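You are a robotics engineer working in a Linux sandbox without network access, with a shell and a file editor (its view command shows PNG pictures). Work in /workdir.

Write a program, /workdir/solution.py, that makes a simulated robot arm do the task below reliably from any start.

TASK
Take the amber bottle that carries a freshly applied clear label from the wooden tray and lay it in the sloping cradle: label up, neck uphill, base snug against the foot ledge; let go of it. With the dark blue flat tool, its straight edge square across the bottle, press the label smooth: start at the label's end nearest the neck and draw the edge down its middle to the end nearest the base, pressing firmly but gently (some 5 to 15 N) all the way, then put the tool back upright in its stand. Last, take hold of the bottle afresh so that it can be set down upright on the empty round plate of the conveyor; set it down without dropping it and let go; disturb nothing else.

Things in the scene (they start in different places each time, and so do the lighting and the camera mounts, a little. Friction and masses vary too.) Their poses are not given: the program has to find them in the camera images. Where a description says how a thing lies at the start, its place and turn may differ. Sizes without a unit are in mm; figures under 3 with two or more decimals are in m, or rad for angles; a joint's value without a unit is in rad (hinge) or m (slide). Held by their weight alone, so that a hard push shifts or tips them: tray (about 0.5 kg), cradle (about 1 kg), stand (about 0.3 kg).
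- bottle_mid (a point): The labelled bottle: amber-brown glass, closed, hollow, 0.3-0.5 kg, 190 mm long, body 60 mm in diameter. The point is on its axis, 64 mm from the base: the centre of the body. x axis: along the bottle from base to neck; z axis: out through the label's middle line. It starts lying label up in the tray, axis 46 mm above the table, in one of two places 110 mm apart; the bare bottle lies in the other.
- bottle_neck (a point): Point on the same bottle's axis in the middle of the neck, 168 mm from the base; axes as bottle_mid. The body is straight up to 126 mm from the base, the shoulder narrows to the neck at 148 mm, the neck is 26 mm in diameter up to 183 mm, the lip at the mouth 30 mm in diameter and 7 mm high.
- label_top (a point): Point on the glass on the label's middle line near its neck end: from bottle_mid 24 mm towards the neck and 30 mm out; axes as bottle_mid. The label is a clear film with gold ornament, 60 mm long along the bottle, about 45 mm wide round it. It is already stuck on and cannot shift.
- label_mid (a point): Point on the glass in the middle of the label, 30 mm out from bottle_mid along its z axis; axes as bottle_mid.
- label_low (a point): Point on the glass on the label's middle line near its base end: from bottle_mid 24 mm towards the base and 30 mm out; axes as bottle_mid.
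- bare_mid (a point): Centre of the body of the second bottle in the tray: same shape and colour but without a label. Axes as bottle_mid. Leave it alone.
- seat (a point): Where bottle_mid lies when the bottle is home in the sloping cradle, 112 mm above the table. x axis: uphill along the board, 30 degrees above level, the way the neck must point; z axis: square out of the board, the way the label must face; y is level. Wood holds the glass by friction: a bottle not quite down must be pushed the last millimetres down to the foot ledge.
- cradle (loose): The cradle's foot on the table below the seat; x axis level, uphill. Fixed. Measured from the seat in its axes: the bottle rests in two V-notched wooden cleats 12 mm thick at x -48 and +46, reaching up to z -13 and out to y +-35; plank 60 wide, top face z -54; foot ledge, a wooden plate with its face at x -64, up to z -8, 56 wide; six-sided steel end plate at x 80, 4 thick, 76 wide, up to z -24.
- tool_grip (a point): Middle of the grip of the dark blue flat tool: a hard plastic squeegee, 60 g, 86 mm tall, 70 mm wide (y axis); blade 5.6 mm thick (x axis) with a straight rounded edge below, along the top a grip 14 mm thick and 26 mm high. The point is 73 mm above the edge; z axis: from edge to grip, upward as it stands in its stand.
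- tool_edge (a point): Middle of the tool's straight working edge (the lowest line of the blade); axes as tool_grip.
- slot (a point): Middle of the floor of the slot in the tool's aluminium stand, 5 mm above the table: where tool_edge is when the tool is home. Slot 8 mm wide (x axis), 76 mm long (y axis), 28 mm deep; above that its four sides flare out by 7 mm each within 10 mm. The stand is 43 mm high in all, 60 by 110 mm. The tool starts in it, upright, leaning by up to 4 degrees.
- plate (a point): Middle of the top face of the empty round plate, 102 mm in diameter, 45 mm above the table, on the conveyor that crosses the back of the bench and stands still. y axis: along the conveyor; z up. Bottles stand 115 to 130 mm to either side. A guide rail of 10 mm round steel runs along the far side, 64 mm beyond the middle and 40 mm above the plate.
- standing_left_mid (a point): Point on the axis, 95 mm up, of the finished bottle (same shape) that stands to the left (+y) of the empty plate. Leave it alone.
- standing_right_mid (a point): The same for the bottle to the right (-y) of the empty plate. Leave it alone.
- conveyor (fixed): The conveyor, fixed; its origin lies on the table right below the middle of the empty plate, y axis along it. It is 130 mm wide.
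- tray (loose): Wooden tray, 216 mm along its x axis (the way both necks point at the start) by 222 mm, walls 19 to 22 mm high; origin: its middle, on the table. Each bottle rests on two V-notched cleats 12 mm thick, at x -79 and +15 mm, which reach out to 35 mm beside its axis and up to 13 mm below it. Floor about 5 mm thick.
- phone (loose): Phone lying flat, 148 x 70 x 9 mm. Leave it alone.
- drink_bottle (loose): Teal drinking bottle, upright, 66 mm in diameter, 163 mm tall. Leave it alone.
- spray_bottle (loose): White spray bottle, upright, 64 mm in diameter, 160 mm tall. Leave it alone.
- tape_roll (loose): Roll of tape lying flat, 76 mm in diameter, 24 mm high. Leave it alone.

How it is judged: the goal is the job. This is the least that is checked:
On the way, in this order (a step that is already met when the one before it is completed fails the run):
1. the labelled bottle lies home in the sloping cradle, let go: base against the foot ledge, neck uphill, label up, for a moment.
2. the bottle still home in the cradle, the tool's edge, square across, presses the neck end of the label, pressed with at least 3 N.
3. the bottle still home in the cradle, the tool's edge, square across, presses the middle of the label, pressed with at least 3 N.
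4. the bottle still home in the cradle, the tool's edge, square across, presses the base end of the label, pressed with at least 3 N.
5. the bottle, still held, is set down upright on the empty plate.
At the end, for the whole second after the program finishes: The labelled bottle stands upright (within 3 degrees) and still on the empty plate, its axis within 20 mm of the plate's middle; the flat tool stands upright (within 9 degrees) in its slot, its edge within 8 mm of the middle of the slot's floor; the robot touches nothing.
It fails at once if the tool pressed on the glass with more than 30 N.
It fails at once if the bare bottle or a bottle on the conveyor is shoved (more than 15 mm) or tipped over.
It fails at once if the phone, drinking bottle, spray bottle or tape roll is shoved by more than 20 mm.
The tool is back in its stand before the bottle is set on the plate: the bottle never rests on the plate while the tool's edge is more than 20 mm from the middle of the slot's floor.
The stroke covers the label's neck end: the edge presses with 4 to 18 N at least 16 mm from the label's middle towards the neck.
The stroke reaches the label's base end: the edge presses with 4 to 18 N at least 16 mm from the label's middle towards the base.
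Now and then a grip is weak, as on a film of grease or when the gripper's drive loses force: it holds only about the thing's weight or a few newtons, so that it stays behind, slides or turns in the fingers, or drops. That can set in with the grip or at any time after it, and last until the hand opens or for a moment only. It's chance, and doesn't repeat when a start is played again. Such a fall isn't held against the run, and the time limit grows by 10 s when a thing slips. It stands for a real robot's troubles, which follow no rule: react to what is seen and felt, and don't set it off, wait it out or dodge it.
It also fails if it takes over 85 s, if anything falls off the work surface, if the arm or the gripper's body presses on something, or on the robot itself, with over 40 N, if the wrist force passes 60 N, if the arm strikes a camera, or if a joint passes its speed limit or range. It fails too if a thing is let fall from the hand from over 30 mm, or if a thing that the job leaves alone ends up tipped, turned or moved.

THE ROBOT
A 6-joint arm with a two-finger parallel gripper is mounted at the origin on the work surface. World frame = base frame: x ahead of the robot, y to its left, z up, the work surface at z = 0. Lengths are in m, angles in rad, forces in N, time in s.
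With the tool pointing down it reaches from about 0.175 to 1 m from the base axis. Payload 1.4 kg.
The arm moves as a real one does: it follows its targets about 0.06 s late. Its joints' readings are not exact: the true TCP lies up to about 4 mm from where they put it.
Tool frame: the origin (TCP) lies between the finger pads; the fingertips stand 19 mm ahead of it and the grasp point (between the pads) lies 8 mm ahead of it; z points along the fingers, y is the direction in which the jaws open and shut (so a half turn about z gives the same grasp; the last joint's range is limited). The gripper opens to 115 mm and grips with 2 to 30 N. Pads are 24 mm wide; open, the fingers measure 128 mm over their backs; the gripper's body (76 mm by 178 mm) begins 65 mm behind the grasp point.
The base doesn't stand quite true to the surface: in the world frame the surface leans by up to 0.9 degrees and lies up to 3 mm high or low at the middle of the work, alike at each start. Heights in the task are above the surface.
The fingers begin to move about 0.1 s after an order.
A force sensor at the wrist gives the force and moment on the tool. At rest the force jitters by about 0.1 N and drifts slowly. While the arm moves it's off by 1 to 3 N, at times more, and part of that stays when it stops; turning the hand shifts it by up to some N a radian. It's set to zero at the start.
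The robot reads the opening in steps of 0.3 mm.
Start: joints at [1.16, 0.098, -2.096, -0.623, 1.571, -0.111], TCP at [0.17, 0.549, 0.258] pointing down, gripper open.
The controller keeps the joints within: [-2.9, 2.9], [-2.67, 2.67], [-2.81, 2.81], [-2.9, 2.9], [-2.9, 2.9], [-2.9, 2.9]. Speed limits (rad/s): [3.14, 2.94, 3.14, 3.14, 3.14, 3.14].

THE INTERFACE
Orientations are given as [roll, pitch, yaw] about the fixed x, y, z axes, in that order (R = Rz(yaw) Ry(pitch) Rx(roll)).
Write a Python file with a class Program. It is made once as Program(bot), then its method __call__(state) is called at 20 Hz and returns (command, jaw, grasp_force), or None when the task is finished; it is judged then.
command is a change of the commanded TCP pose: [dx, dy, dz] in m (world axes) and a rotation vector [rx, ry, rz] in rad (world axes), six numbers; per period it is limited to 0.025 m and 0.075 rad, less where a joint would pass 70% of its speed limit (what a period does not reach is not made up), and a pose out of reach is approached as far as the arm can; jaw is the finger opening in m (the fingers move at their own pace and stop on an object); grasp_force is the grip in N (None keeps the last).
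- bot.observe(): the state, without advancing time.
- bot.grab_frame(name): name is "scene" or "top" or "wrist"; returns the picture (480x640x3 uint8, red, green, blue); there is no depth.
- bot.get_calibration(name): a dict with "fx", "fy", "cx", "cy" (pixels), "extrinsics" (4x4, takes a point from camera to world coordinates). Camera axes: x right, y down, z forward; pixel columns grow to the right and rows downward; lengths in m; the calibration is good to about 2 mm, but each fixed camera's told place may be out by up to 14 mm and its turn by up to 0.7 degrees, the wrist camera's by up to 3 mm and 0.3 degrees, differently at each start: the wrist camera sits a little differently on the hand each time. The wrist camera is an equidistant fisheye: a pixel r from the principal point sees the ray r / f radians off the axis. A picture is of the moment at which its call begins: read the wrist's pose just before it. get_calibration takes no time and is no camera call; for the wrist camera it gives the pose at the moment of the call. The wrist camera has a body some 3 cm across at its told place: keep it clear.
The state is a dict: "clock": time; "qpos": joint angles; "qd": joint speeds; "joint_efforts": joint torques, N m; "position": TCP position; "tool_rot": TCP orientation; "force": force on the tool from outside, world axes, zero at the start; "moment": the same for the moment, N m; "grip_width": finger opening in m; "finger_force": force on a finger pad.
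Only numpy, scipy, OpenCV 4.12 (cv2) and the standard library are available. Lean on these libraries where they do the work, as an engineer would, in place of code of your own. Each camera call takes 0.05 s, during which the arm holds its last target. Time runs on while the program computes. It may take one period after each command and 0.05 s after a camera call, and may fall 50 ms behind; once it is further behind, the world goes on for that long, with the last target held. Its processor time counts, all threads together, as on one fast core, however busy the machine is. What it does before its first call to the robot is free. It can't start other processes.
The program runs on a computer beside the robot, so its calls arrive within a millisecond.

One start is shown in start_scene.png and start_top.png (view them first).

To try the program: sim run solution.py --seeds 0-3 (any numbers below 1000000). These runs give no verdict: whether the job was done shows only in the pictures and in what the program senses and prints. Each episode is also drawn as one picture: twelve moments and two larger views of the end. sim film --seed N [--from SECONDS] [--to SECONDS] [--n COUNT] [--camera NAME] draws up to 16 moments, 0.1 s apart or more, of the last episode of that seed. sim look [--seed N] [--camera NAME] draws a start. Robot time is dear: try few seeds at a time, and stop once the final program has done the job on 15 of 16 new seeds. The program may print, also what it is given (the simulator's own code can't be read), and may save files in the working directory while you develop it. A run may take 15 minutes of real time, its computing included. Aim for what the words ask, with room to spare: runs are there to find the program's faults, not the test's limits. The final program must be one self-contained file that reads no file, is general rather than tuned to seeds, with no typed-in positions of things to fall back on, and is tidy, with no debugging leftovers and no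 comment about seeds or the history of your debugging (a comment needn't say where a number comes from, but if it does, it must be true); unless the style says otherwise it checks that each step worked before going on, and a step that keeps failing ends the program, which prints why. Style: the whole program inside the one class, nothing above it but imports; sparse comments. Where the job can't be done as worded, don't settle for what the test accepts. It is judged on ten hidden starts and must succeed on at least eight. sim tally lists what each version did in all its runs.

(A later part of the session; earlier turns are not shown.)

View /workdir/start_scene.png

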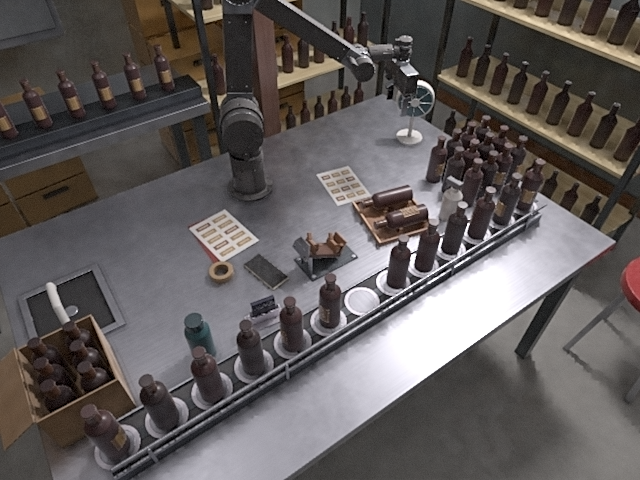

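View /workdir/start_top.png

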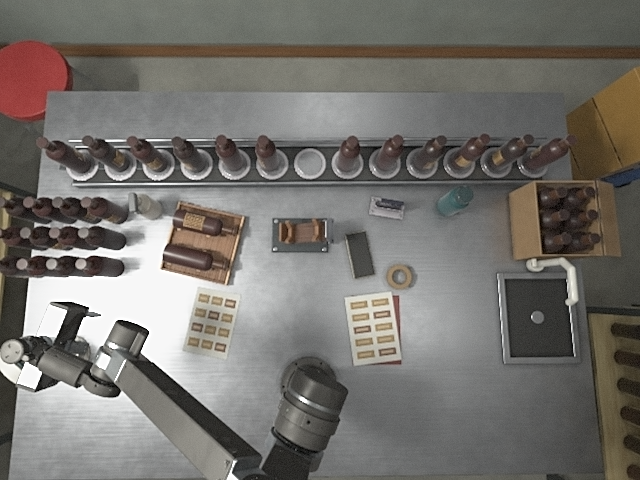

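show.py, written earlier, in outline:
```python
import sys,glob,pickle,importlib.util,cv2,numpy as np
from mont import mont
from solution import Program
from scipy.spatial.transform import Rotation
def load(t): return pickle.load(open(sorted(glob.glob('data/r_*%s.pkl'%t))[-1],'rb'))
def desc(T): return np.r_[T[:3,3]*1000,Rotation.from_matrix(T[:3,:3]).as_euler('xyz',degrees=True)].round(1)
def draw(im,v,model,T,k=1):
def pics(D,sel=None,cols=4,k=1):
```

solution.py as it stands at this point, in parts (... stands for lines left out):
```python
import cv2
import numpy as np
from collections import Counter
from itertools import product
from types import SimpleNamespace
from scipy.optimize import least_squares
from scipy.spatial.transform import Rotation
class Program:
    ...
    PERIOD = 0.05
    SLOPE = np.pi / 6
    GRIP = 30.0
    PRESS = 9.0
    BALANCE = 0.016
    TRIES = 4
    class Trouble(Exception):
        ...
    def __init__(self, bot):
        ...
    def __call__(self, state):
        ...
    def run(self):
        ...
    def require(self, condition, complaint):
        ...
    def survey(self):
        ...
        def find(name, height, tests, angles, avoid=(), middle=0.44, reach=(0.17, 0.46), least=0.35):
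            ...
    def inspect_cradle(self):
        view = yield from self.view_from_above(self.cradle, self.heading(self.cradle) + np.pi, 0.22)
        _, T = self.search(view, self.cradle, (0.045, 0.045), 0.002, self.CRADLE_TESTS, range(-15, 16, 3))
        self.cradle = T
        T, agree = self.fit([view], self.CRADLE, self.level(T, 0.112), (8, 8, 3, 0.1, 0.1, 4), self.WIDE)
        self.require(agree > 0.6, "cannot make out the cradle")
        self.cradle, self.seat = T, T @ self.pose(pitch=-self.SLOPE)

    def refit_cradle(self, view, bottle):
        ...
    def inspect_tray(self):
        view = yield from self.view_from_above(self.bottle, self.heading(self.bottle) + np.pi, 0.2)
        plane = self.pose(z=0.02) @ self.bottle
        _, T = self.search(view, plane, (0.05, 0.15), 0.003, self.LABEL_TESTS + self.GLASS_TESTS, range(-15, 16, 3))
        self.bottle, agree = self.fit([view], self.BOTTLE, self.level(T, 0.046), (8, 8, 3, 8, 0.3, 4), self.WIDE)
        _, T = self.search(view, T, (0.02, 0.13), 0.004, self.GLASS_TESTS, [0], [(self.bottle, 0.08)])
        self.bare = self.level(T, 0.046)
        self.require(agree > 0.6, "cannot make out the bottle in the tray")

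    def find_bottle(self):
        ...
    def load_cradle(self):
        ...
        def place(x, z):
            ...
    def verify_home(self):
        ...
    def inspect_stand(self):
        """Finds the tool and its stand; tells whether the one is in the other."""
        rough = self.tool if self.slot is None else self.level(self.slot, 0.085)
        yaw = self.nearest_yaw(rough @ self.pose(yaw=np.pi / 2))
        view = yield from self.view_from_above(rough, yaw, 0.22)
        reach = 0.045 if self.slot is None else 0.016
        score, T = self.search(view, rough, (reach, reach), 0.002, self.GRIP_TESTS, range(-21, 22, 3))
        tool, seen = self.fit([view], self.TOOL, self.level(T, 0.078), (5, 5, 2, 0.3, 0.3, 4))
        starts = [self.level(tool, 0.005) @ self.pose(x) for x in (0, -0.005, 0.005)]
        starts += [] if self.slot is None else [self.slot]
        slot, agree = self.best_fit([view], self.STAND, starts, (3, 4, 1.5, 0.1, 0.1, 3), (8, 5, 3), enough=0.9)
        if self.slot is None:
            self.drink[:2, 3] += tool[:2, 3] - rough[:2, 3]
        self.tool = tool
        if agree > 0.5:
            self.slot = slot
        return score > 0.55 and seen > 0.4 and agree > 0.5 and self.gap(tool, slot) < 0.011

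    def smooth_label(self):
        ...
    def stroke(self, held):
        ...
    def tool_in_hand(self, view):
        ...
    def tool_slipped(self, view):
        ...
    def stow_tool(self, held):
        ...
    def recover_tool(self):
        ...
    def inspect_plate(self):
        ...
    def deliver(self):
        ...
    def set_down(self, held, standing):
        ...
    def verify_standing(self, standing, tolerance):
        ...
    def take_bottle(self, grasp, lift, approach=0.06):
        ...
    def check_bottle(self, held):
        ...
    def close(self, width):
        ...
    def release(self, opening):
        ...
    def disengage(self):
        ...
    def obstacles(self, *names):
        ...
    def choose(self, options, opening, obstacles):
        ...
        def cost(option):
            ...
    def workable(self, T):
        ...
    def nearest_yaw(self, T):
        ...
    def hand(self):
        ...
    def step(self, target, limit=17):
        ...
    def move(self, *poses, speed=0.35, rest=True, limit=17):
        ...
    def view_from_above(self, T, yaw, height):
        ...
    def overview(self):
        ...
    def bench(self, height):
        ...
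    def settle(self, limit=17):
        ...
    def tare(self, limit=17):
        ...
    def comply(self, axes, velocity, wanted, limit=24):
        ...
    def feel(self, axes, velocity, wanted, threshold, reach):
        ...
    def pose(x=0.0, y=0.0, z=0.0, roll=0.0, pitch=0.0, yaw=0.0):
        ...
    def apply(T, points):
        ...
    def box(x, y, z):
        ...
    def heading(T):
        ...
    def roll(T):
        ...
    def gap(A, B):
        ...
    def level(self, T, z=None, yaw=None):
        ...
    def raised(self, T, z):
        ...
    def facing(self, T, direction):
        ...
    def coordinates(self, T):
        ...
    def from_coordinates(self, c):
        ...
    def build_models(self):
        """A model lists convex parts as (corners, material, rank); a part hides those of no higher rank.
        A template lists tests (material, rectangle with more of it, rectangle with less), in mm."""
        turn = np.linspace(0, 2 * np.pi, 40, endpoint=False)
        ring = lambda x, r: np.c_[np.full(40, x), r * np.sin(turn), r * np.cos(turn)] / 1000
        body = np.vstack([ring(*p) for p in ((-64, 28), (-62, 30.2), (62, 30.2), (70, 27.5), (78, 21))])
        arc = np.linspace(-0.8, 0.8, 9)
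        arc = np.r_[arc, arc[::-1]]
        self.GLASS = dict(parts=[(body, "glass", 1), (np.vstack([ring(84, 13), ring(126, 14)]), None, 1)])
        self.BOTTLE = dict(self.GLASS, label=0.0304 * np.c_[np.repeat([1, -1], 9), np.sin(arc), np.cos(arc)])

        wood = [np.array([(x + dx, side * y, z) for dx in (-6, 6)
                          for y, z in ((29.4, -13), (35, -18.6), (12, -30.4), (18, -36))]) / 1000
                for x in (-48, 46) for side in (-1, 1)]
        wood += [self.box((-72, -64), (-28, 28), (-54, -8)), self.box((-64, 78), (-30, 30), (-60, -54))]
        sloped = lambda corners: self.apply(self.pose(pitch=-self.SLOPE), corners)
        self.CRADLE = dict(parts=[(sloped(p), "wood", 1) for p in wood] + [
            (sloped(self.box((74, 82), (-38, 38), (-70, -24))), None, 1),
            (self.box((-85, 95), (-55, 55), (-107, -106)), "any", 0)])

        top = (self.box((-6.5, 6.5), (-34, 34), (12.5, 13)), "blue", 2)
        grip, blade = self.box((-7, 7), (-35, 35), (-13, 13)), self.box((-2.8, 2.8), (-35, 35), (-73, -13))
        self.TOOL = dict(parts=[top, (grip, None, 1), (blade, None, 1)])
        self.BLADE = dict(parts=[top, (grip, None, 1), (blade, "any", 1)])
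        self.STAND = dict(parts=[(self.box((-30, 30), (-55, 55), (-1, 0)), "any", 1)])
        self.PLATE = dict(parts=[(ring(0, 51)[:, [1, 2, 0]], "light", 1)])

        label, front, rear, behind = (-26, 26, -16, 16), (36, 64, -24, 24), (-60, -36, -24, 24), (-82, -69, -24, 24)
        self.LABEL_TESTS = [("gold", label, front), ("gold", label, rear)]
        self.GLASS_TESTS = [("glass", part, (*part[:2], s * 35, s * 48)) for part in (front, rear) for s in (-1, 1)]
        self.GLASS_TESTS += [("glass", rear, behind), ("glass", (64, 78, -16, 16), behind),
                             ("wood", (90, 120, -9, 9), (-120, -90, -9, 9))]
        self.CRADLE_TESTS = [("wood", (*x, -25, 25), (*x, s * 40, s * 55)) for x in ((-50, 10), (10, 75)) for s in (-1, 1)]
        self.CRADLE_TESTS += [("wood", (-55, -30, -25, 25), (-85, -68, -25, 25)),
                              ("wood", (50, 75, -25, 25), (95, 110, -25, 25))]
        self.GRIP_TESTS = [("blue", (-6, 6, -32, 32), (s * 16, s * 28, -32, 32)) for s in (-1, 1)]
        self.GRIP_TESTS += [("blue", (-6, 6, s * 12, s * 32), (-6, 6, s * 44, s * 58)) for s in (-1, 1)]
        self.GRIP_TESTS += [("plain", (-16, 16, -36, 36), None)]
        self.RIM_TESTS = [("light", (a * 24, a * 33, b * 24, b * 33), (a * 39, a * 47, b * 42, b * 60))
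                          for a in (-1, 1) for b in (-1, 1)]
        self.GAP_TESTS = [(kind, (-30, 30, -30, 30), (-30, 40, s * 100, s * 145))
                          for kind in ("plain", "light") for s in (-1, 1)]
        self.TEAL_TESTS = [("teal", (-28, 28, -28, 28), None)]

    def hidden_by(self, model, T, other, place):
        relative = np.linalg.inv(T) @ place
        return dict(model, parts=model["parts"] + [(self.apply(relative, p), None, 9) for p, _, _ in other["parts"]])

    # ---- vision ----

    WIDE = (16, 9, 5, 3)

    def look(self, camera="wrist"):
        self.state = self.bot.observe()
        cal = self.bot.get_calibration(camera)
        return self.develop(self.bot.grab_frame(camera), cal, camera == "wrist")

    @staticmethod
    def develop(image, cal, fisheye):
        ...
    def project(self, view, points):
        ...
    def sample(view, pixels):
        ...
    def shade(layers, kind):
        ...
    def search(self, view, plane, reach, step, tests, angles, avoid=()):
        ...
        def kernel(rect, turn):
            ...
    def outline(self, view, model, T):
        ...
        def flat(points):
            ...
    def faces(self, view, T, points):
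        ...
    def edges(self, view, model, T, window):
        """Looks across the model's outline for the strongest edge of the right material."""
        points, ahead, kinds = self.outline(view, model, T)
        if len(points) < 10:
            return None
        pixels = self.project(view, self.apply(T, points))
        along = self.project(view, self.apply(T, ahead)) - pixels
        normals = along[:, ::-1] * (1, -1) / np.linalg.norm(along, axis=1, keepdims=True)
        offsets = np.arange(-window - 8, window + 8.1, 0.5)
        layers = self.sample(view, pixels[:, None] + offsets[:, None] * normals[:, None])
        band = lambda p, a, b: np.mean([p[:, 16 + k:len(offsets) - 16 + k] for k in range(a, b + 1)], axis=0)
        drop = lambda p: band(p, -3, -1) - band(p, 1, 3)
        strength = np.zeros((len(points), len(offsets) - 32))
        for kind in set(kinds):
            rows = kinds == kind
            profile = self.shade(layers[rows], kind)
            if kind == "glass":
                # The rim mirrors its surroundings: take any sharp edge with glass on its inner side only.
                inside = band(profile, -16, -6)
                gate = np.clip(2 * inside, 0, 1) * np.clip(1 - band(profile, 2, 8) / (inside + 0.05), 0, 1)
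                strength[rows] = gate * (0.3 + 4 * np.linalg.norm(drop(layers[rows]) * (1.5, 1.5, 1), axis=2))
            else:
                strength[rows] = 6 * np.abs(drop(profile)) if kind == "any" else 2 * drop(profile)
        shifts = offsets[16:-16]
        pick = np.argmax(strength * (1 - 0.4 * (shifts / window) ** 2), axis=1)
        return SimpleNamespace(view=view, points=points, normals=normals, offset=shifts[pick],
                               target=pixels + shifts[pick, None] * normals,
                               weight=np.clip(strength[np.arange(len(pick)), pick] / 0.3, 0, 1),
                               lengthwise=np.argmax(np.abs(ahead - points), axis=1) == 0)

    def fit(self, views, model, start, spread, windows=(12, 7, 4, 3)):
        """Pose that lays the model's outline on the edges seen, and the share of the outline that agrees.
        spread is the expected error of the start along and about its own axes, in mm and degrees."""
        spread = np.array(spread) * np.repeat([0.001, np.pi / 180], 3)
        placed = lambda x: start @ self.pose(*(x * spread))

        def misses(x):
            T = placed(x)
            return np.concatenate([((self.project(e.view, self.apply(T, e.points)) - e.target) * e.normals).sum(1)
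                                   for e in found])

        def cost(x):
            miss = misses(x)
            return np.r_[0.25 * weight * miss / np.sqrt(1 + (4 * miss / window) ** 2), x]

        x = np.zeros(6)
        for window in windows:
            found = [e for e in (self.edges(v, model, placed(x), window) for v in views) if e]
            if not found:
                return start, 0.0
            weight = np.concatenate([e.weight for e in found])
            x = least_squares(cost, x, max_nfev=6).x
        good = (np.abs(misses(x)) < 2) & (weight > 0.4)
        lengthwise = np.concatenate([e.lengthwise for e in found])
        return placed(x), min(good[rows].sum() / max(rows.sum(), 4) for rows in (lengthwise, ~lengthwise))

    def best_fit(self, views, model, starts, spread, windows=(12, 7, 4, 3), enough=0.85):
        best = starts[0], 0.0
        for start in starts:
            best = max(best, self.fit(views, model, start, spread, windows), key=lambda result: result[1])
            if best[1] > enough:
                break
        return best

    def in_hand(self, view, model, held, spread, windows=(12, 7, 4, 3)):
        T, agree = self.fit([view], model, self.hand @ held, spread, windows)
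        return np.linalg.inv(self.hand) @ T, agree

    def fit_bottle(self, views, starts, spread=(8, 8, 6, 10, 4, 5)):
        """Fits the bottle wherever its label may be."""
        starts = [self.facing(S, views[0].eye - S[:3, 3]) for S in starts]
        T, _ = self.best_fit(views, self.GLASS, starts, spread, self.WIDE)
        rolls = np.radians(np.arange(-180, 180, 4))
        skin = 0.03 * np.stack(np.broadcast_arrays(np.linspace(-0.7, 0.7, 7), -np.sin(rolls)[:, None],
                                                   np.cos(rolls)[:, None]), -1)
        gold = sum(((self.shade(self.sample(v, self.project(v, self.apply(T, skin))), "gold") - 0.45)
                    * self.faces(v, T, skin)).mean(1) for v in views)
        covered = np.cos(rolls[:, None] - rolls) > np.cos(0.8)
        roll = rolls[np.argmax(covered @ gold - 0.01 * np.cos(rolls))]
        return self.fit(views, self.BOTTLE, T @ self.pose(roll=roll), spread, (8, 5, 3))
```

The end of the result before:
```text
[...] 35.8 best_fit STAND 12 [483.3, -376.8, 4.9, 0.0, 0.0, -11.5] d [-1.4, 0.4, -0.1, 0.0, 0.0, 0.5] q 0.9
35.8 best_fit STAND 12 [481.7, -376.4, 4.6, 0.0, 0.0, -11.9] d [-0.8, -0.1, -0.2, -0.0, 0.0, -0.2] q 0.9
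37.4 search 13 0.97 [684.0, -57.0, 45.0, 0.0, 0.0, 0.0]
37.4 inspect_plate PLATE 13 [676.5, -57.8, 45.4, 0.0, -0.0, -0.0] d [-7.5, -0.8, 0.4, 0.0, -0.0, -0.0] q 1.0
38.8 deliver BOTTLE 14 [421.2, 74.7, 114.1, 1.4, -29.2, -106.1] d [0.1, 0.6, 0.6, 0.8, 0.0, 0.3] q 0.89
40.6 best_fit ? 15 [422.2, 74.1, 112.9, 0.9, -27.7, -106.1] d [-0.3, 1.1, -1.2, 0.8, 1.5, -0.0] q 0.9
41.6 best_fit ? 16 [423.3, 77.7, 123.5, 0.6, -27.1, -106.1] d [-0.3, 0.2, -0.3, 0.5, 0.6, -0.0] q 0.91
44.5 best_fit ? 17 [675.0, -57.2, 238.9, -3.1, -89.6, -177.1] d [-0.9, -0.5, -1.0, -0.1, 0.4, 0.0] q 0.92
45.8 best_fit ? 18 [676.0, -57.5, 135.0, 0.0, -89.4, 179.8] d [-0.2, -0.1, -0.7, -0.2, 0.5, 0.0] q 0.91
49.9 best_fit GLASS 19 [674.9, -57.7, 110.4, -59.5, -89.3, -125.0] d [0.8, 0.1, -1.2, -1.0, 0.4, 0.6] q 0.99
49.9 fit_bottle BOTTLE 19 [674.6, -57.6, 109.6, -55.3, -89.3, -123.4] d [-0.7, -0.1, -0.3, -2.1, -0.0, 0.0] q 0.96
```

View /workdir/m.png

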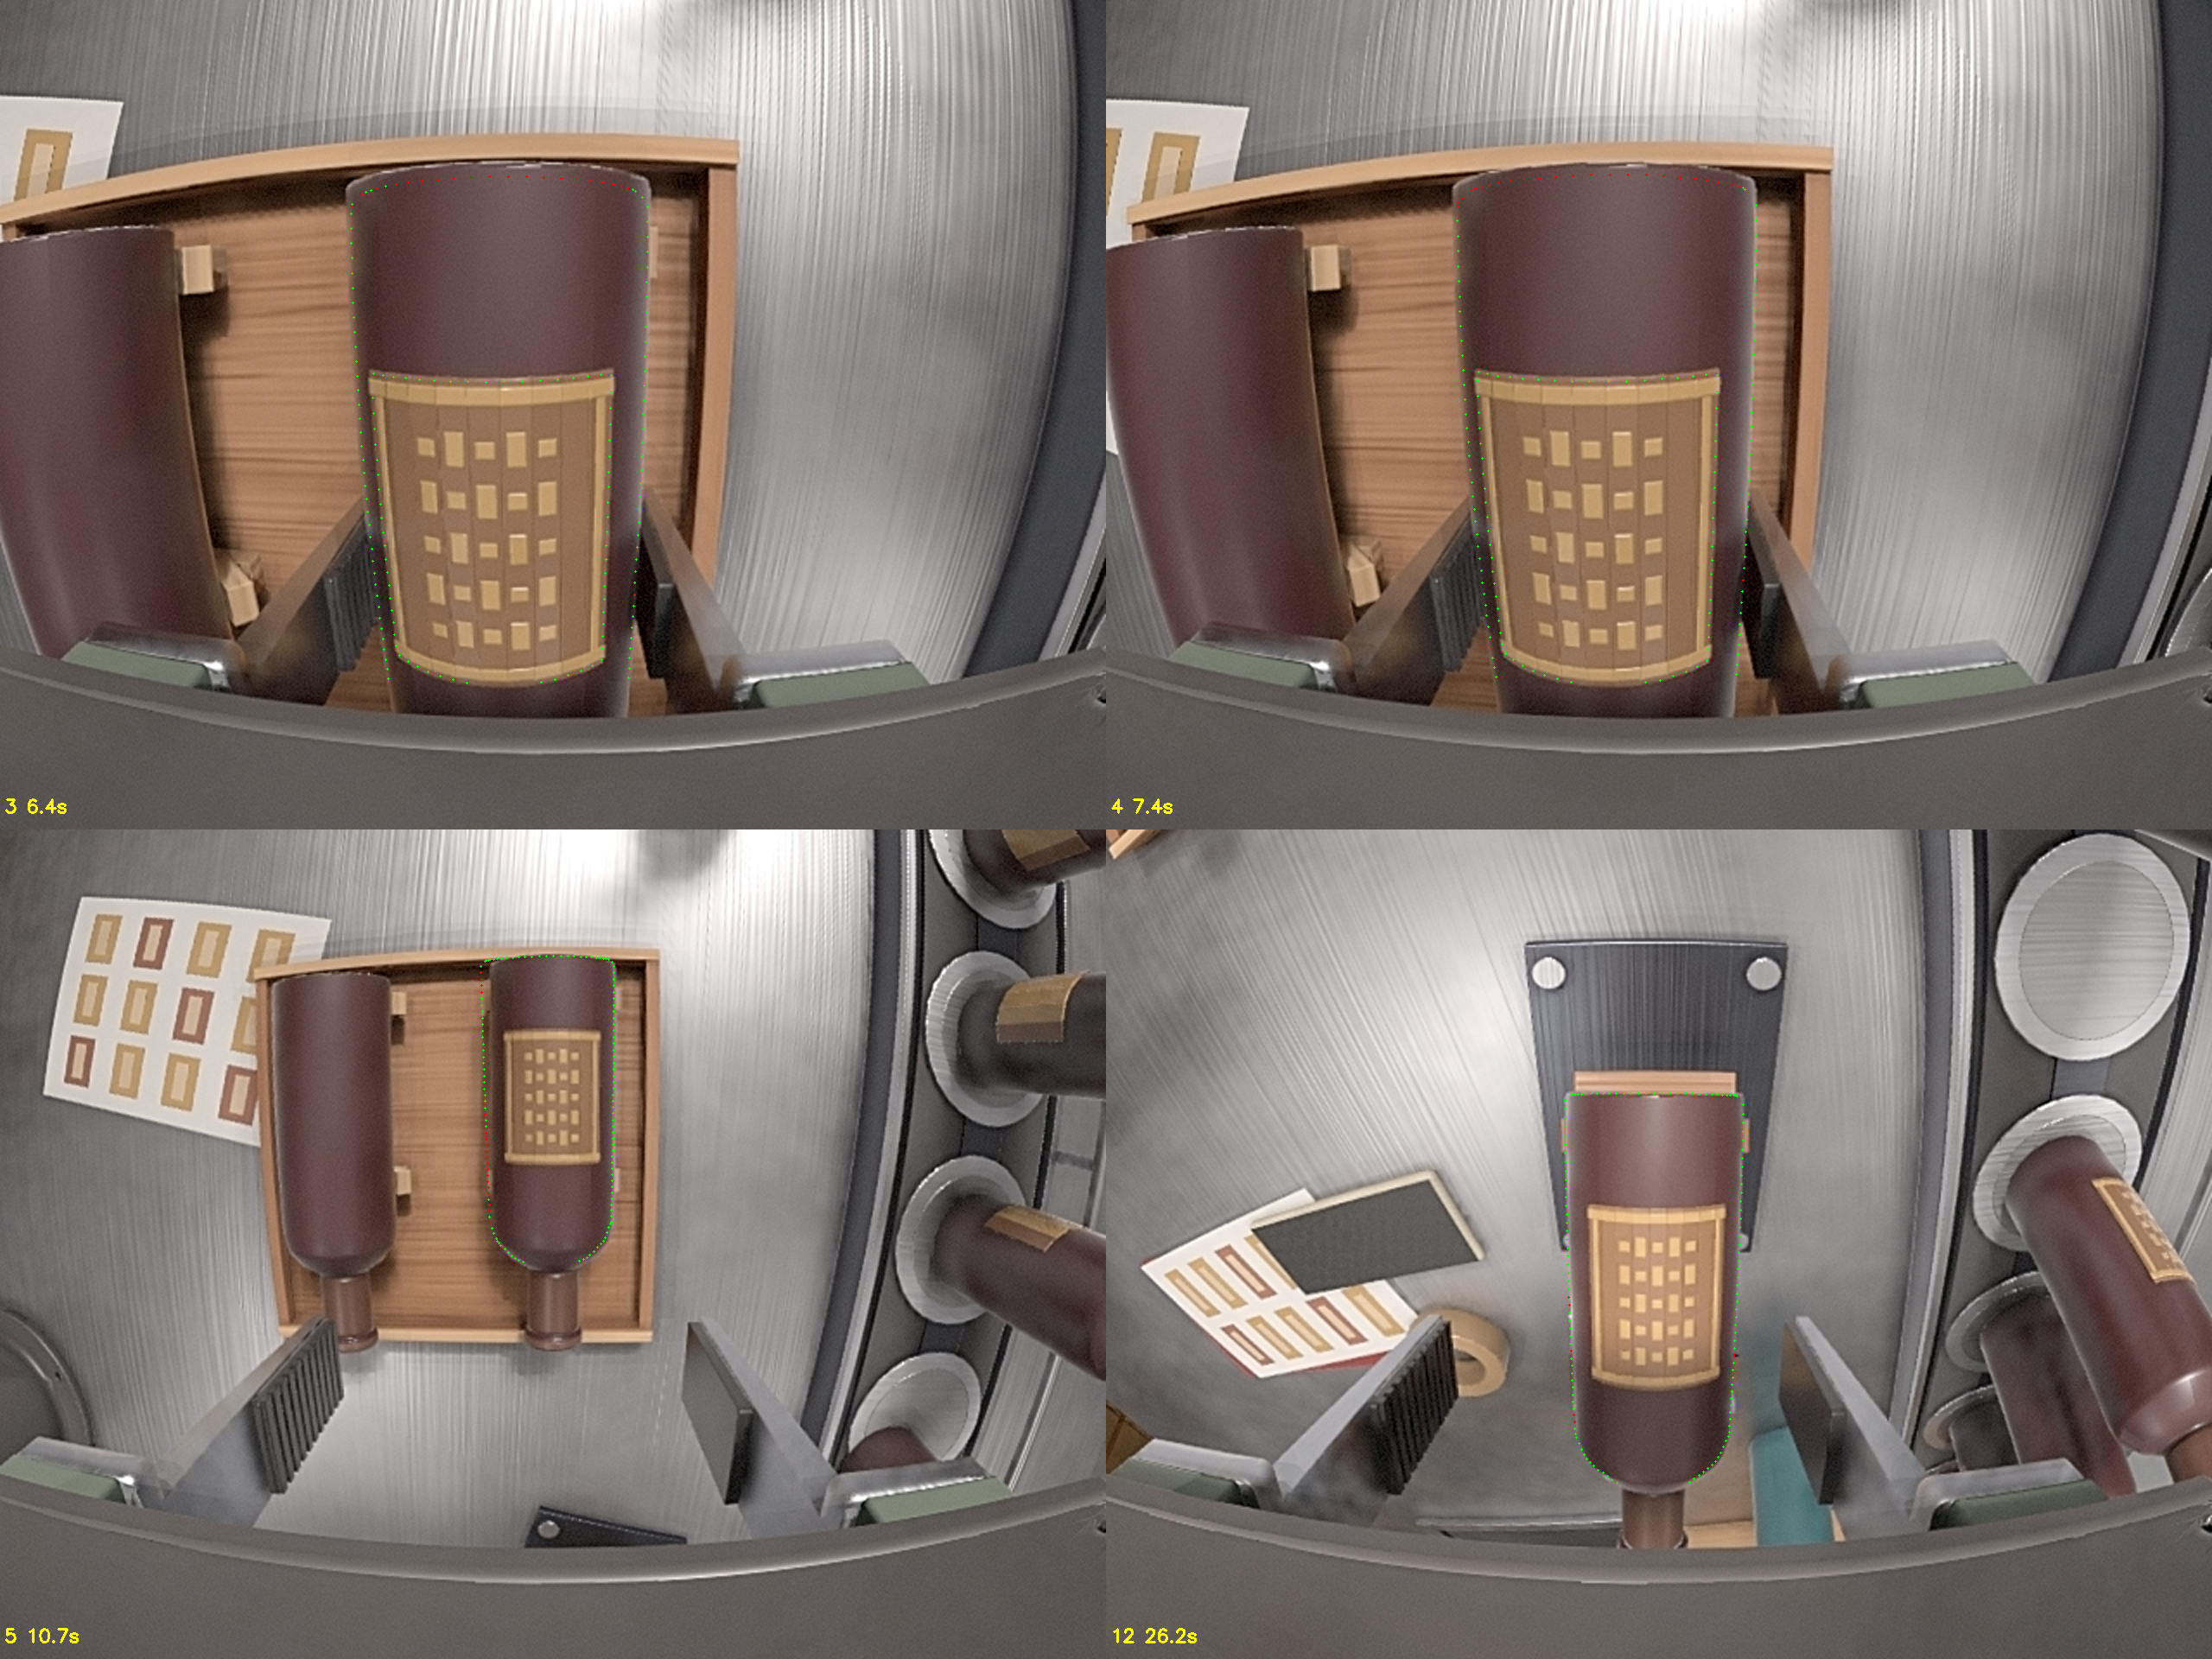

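```bash
cd /workdir; python3 - <<'E'
s=open('solution.py').read()
s=s.replace("((-64, 28), (-62, 30.2), (62, 30.2)","((-64, 30.2), (62, 30.2)")
s=s.replace('''        return SimpleNamespace(view=view, points=points, normals=normals, offset=shifts[pick],
                               target=pixels + shifts[pick, None] * normals,
''','''        return SimpleNamespace(view=view, points=points, normals=normals, offset=shifts[pick], strength=strength,
                               target=pixels + shifts[pick, None] * normals,
''')
a=s.index("    def fit(self");b=s.index("    def best_fit")
s=s[:a]+'''    def fit(self, views, model, start, spread, window=14):
        """Pose that lays the model's outline on the edges seen, and the share of the outline that agrees.
        spread is the expected error of the start along and about its own axes, in mm and degrees."""
        spread = np.array(spread) * np.repeat([0.001, np.pi / 180], 3)
        placed = lambda x: start @ self.pose(*(x * spread))

        def misses(x):
            T = placed(x)
            return np.concatenate([((self.project(e.view, self.apply(T, e.points)) - e.target) * e.normals).sum(1)
                                   for e in found])

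        def cost(x):
            miss = misses(x)
            return np.r_[0.25 * weight * miss / np.sqrt(1 + (2.5 * miss / width) ** 2), x]

        x = np.zeros(6)
        for width in (window, 6, 4, 3):
            found = [e for e in (self.edges(v, model, placed(x), width) for v in views) if e]
            if not found:
                return start, 0.0
            weight = np.concatenate([e.weight for e in found])
            if width == window:
                x = self.best_shift(found, np.stack([misses(d) - misses(x) for d in np.eye(6)]))
            else:
                x = least_squares(cost, x, max_nfev=6).x
        good = (np.abs(misses(x)) < 2) & (weight > 0.4)
        lengthwise = np.concatenate([e.lengthwise for e in found])
        return placed(x), min(good[rows].sum() / max(rows.sum(), 4) for rows in (lengthwise, ~lengthwise))

    @staticmethod
    def best_shift(found, slopes):
        """Slides and turns the outline as a whole, so that no single false edge can capture it."""
        strength = np.clip(np.vstack([e.strength for e in found]), 0, 1).astype(np.float32)
        strength = cv2.GaussianBlur(np.pad(strength, ((0, 0), (6, 6))), (7, 1), 1.5)
        middle = strength.shape[1] // 2
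        axes = [np.zeros(1)] * 6
        for n, most in ((0, 12), (1, 12), (5, 4)):
            sweep = max(np.abs(slopes[n]).max(), 1e-6)
            reach = min(2.5 * sweep, middle / 2 - 3)
            axes[n] = np.linspace(-1, 1, 2 * min(int(reach) + 1, most) + 1) * reach / sweep
        shifts = np.stack(np.meshgrid(*axes), -1).reshape(-1, 6)
        columns = np.clip(np.rint(2 * shifts @ slopes).astype(int) + middle, 0, 2 * middle)
        score = strength[np.arange(len(strength)), columns].mean(1)
        return shifts[np.argmax(score - 0.006 * (shifts ** 2).sum(1))]

'''+s[b:]
s=s.replace("windows=(12, 7, 4, 3)","window=14").replace("spread, windows)","spread, window)").replace("    WIDE = (16, 9, 5, 3)\n\n","")
s=s.replace(", self.WIDE)",", 20)").replace("(8, 5, 3), enough=0.9)","enough=0.9)").replace("spread, (8, 5, 3))","spread, 8)")
open('solution.py','w').write(s)
E
cat > t4.py <<'E'
from show import *
import time
tags=['4963','9169','2555','2663','9093']
def res(v,model,T,name,groups):
    e=P.edges(v,model,T,3); mm=1000*np.linalg.norm(P.apply(T,e.points)-v.eye,axis=1)/372
    return ' '.join('%s %.2f'%(k,np.median((e.offset*mm)[g(e.points*1000)&(e.weight>.5)])) for k,g in groups.items() if (g(e.points*1000)&(e.weight>.5)).sum()>3)
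R=lambda p:np.hypot(p[:,1],p[:,2])
lab=lambda p:(R(p)>30.22)&(abs(p[:,0])<31)
GB=dict(base=lambda p:p[:,0]<-63.9,side=lambda p:(abs(p[:,0])<60)&~lab(p),sh=lambda p:p[:,0]>64,ll=lambda p:lab(p)&(p[:,0]<-30.3),lt=lambda p:lab(p)&(p[:,0]>30.3),ls=lambda p:lab(p)&(abs(p[:,0])<30))
pl=lambda p:p[:,2]<-105
GC=dict(pnear=lambda p:pl(p)&(p[:,0]<-84.9),pfar=lambda p:pl(p)&(p[:,0]>94.9),pside=lambda p:pl(p)&(abs(p[:,1])>54.9),ledge=lambda p:~pl(p)&(p[:,0]<-55)&(abs(p[:,1])<27),plank=lambda p:~pl(p)&(abs(abs(p[:,1])-30)<.1))
for t in tags:
    D=load(t); done=set(); cr=None
    for name,vs,T0,T,q,clk,model in D['fits']:
        n=vs[0]; im,cal,fe,st=D['views'][n]; v=P.develop(im,cal,fe); H=P.pose(*st['position'],*st['tool_rot'])
        kind='B' if 'label' in model else 'C' if len(model['parts'])>6 else None
        if kind is None or (n,kind) in done or q<.4: continue
        done.add((n,kind)); t0=time.process_time()
        if kind=='B':
            T2,q2=P.fit([v],P.BOTTLE,T,(5,5,4,8,4,2)); bt=T2
            print(t,n,'B',desc(P.pose(roll=np.pi,yaw=np.pi)@np.linalg.inv(H)@T2) if st['grip_width']<.062 and st['grip_width']>.05 else desc(T2),round(q2,2),res(v,P.BOTTLE,T2,'B',GB),round(time.process_time()-t0,3))
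        else:
            m=P.CRADLE if n==1 else P.hidden_by(P.CRADLE,T,P.BOTTLE,bt)
            T2,q2=P.fit([v],m,T0,(3,3,1,.1,.1,1) if n>1 else (8,8,3,.1,.1,4))
            print(t,n,'C',desc(T2),round(q2,2),res(v,m,T2,'C',GC))
E
python3 t4.py
```

```text
4963 1 C [476.7 -36.9 112.9   0.    0.  -83.2] 0.99 pnear 0.00 pfar -0.49 pside 0.00 ledge 0.00 plank 0.41
4963 2 B [424.3 219.2  49.1  -0.    0.2 -88.4] 0.9 base 0.00 side 0.38 sh 0.00 ll 0.00 lt 0.00 ls 0.00 0.109
4963 3 B [-17.5   1.3   1.9  -0.3   1.    0.4] 0.85 base 0.00 side 0.17 ll 0.00 lt 0.00 ls -0.31 0.094
4963 4 B [-17.5   0.5   1.4  -2.4   1.1   1.1] 0.84 base 0.14 side 0.17 ll -0.14 lt 0.09 ls -0.17 0.093
4963 5 B [-17.    1.2   1.   -0.3   0.3   0.5] 0.82 base 0.41 side 0.00 ll 0.00 lt 0.00 ls -0.16 0.095
4963 6 B [476.  -32.  113.9  11.8 -29.7 -82.3] 0.81 base 0.00 side 0.00 sh 0.15 ll 0.00 lt 0.00 ls 0.00 0.097
4963 7 B [476.1 -33.8 115.9  10.9 -31.2 -82.4] 0.93 base -0.37 side 0.33 sh 0.00 ll 0.34 lt 0.00 ls -0.32 0.096
4963 12 B [472.  -31.  114.   12.4 -30.7 -82.2] 0.7 base -0.35 side 0.00 sh 0.33 ll 0.00 ls 0.00 0.095
4963 17 B [476.6 -34.7 115.3  11.  -31.2 -82.3] 0.93 base 0.00 side 0.33 sh 0.00 ll 0.34 lt 0.00 ls -0.31 0.097
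4963 18 B [-16.9   1.7 -14.1  12.2 -29.8   0.1] 0.79 base -0.21 side 0.21 ll 0.00 lt 0.00 ls 0.00 0.093
4963 19 B [-16.8   1.9 -14.6  12.4 -29.8  -0.1] 0.76 base 0.00 side 0.00 ll 0.00 lt 0.00 ls 0.00 0.081
4963 20 B [-16.4   0.9 -16.8  11.5 -30.2   0.1] 0.59 base -0.94 side -0.20 ll 0.00 lt 0.00 ls 0.00 0.081
4963 21 B [ 686.   -53.7  110.6 -114.1  -89.4  -53.1] 0.76 side -0.32 sh 0.53 lt -0.26 ls 0.00 0.078
9169 1 C [ 509.6  -71.9  112.6    0.     0.  -101.3] 0.94 pnear 0.48 pfar -0.49 pside 0.00 ledge -0.38 plank 0.00
9169 2 B [458.  204.2  48.1   2.7   0.9 -92.9] 0.79 base 1.45 side -0.38 sh 0.00 ll 0.00 lt 0.00 ls 0.35 0.112
9169 3 B [-15.8  -2.2  -0.6  -2.3   0.7  -0. ] 0.82 base 0.28 side 0.00 ll 0.00 lt 0.18 ls -0.16 0.082
9169 4 B [-15.8  -2.1  -3.2   3.8   0.3  -0.1] 0.81 base 0.30 side 0.00 ll 0.00 lt 0.00 ls -0.16 0.095
9169 5 B [-16.   -1.6  -2.8   5.4   0.7  -0.3] 0.87 base 0.14 side -0.19 ll -0.07 lt 0.00 ls -0.16 0.095
9169 5 C [ 509.   -71.6  112.5    0.     0.  -101.2] 0.95 pfar -0.61 pside 0.00 ledge -0.12
9169 6 B [ 507.9  -72.5  112.3    0.1  -29.5 -101.2] 0.79 base 0.62 side -0.29 sh 0.34 ll 0.00 lt 0.00 ls 0.00 0.109
9169 6 C [ 509.1  -70.5  112.8    0.     0.  -101.3] 0.52 pnear 1.50 pside 0.00 ledge -0.61
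2555 1 C [ 480.9 -119.3  111.5    0.     0.  -103.3] 1.0 pnear -0.48 pfar -0.49 pside 0.00 ledge 0.39 plank 0.38
2555 2 B [435.  247.5  46.8   0.    0.5 -86.1] 0.94 base 0.00 side -0.77 sh 0.00 ll 0.35 lt 0.35 ls 0.36 0.097
2555 3 B [-15.6   1.6  -1.1   3.7   0.6   0. ] 0.72 base 0.57 side 0.00 ll 0.00 lt 0.35 ls -0.17 0.083
2555 4 B [-15.6   1.5  -0.9   3.7   0.5   0. ] 0.91 base 0.14 side 0.00 ll 0.00 lt 0.18 ls -0.17 0.091
2555 5 B [436.9 249.8  53.3  -2.8   4.7 -85.6] 0.74 base -1.51 side -0.41 sh 0.85 ll 0.00 lt -0.38 ls 0.00 0.096
2555 7 B [438.3 249.7  51.6   2.1   2.5 -85.5] 0.93 base 0.40 side -1.28 sh 0.00 ll -0.19 lt 0.40 ls 0.00 0.097
2555 9 B [-14.5   1.5  -3.9   4.5   0.5  -0.3] 0.78 base 0.53 side 0.00 ll 0.00 lt 0.00 ls -0.17 0.094
2555 10 B [-14.6   1.5  -3.9   2.9   0.5  -0.3] 0.95 base 0.32 side 0.00 ll -0.14 lt 0.18 ls -0.17 0.094
2555 11 B [-14.3   1.3  -4.    2.1  -1.6  -0.6] 0.9 base 0.15 side 0.00 ll -0.14 lt 0.00 ls -0.16 0.092
2555 11 C [ 480.3 -119.3  111.8    0.     0.  -103.2] 0.95 pfar -0.61 pside 0.31 ledge 0.00 plank 0.29
2555 12 B [ 479.4 -119.9  112.1   -3.4  -29.6 -103.6] 0.91 base 0.00 side 0.00 sh 0.00 ll 0.00 lt 0.00 ls 0.00 0.097
2555 12 C [ 480.9 -119.5  111.7    0.    -0.  -103.3] 0.96 pnear -0.37 pside 0.00 ledge 0.31
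2663 1 C [ 421.4   74.9  114.4   -0.     0.  -105.8] 1.0 pnear 0.00 pfar -0.48 pside 0.00 ledge 0.00 plank 0.42
2663 2 B [339.8 354.7  49.4  -2.2  -0.7 -70.8] 0.94 base 0.00 side -0.38 sh 0.38 ll 0.17 lt 0.17 ls 0.35 0.096
2663 3 B [-15.1   0.6   1.2   0.6   0.8  -0.3] 0.8 base 0.39 side 0.00 ll 0.00 lt 0.35 ls -0.17 0.094
2663 4 B [-15.3   0.6   1.2  -0.5   1.   -0.3] 0.82 base 0.15 side 0.00 ll -0.07 lt 0.36 ls -0.17 0.081
2663 5 B [-14.8   0.9   0.9   0.6   0.3  -0.5] 0.84 base 0.29 side -0.21 ll -0.07 lt 0.36 ls 0.00 0.093
2663 5 C [ 421.3   75.6  114.4   -0.     0.  -105.9] 0.98 pside 0.31 ledge 0.00 plank 0.57
2663 6 B [ 420.6   74.7  113.5    0.7  -29.2 -106.3] 0.96 base 0.00 side -0.34 sh 0.00 ll 0.00 lt 0.00 ls 0.00 0.096
2663 6 C [ 421.9   77.7  114.5    0.     0.  -105.9] 0.95 pnear 0.75 pfar -0.50 pside 0.00 ledge -1.23
2663 10 B [ 419.    76.2  113.     2.1  -30.2 -106. ] 0.6 base -0.35 side -0.37 sh 0.35 ll 0.00 ls 0.16 0.095
2663 14 B [ 421.    74.   114.7    1.4  -30.3 -106. ] 0.91 base -0.37 side 0.00 sh 0.00 ll 0.67 lt 0.00 ls 0.00 0.096
2663 15 B [-12.6   1.1 -10.4   2.6 -29.9  -0.5] 0.92 base 0.00 side 0.00 ll 0.00 lt 0.00 ls 0.00 0.082
2663 16 B [-12.5   1.2 -10.3   2.8 -29.7  -0.4] 0.94 base 0.00 side 0.00 ll 0.00 lt 0.00 ls 0.00 0.095
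2663 17 B [-12.7   0.5 -12.    1.8 -29.1   0.2] 0.88 base 0.00 side 0.21 ll -0.09 lt -0.08 ls 0.00 0.094
2663 18 B [-12.7   0.3 -11.7   1.4 -29.7  -0.1] 0.94 base 0.00 side 0.21 ll 0.00 lt -0.08 ls -0.18 0.094
2663 19 B [ 674.6  -57.6  108.6  -68.5  -89.3 -110.1] 0.92 side 0.00 sh 0.79 lt -0.25 ls -0.28 0.081
9093 1 C [431.1  -8.4 110.7   0.    0.  -94.7] 0.93 pnear 0.48 pfar -0.49 pside 0.00 ledge 0.00 plank 0.00
9093 2 B [485.9 345.3  46.5   3.3  -0.1 -69.7] 0.96 base 0.18 side -0.38 sh 0.19 ll 0.00 lt 0.00 ls 0.36 0.095
9093 3 B [-15.8   0.1  -0.6  -1.1   1.1  -0.2] 0.87 base 0.14 side 0.00 ll 0.00 lt 0.18 ls -0.24 0.082
9093 4 B [-16.2   0.4  -0.3   0.2   1.8  -0.2] 0.89 base 0.00 side 0.00 ll 0.00 lt 0.27 ls -0.24 0.082
9093 5 B [-15.2   0.4  -0.8   1.9   0.4  -0.5] 0.79 base 0.16 side -0.21 ll -0.14 lt 0.09 ls -0.31 0.081
9093 5 C [430.4  -9.5 111.    0.    0.  -94.7] 0.95 pside 0.00 ledge -0.23 plank -0.14
9093 6 B [429.4  -9.9 110.1  -3.1 -28.4 -95.5] 0.88 base 0.33 side -0.31 sh 1.02 ll 0.00 lt 0.00 ls 0.00 0.096
9093 6 C [430.9  -9.1 110.9   0.    0.  -94.8] 0.95 pnear 0.00 pside 0.00 ledge -0.31
```

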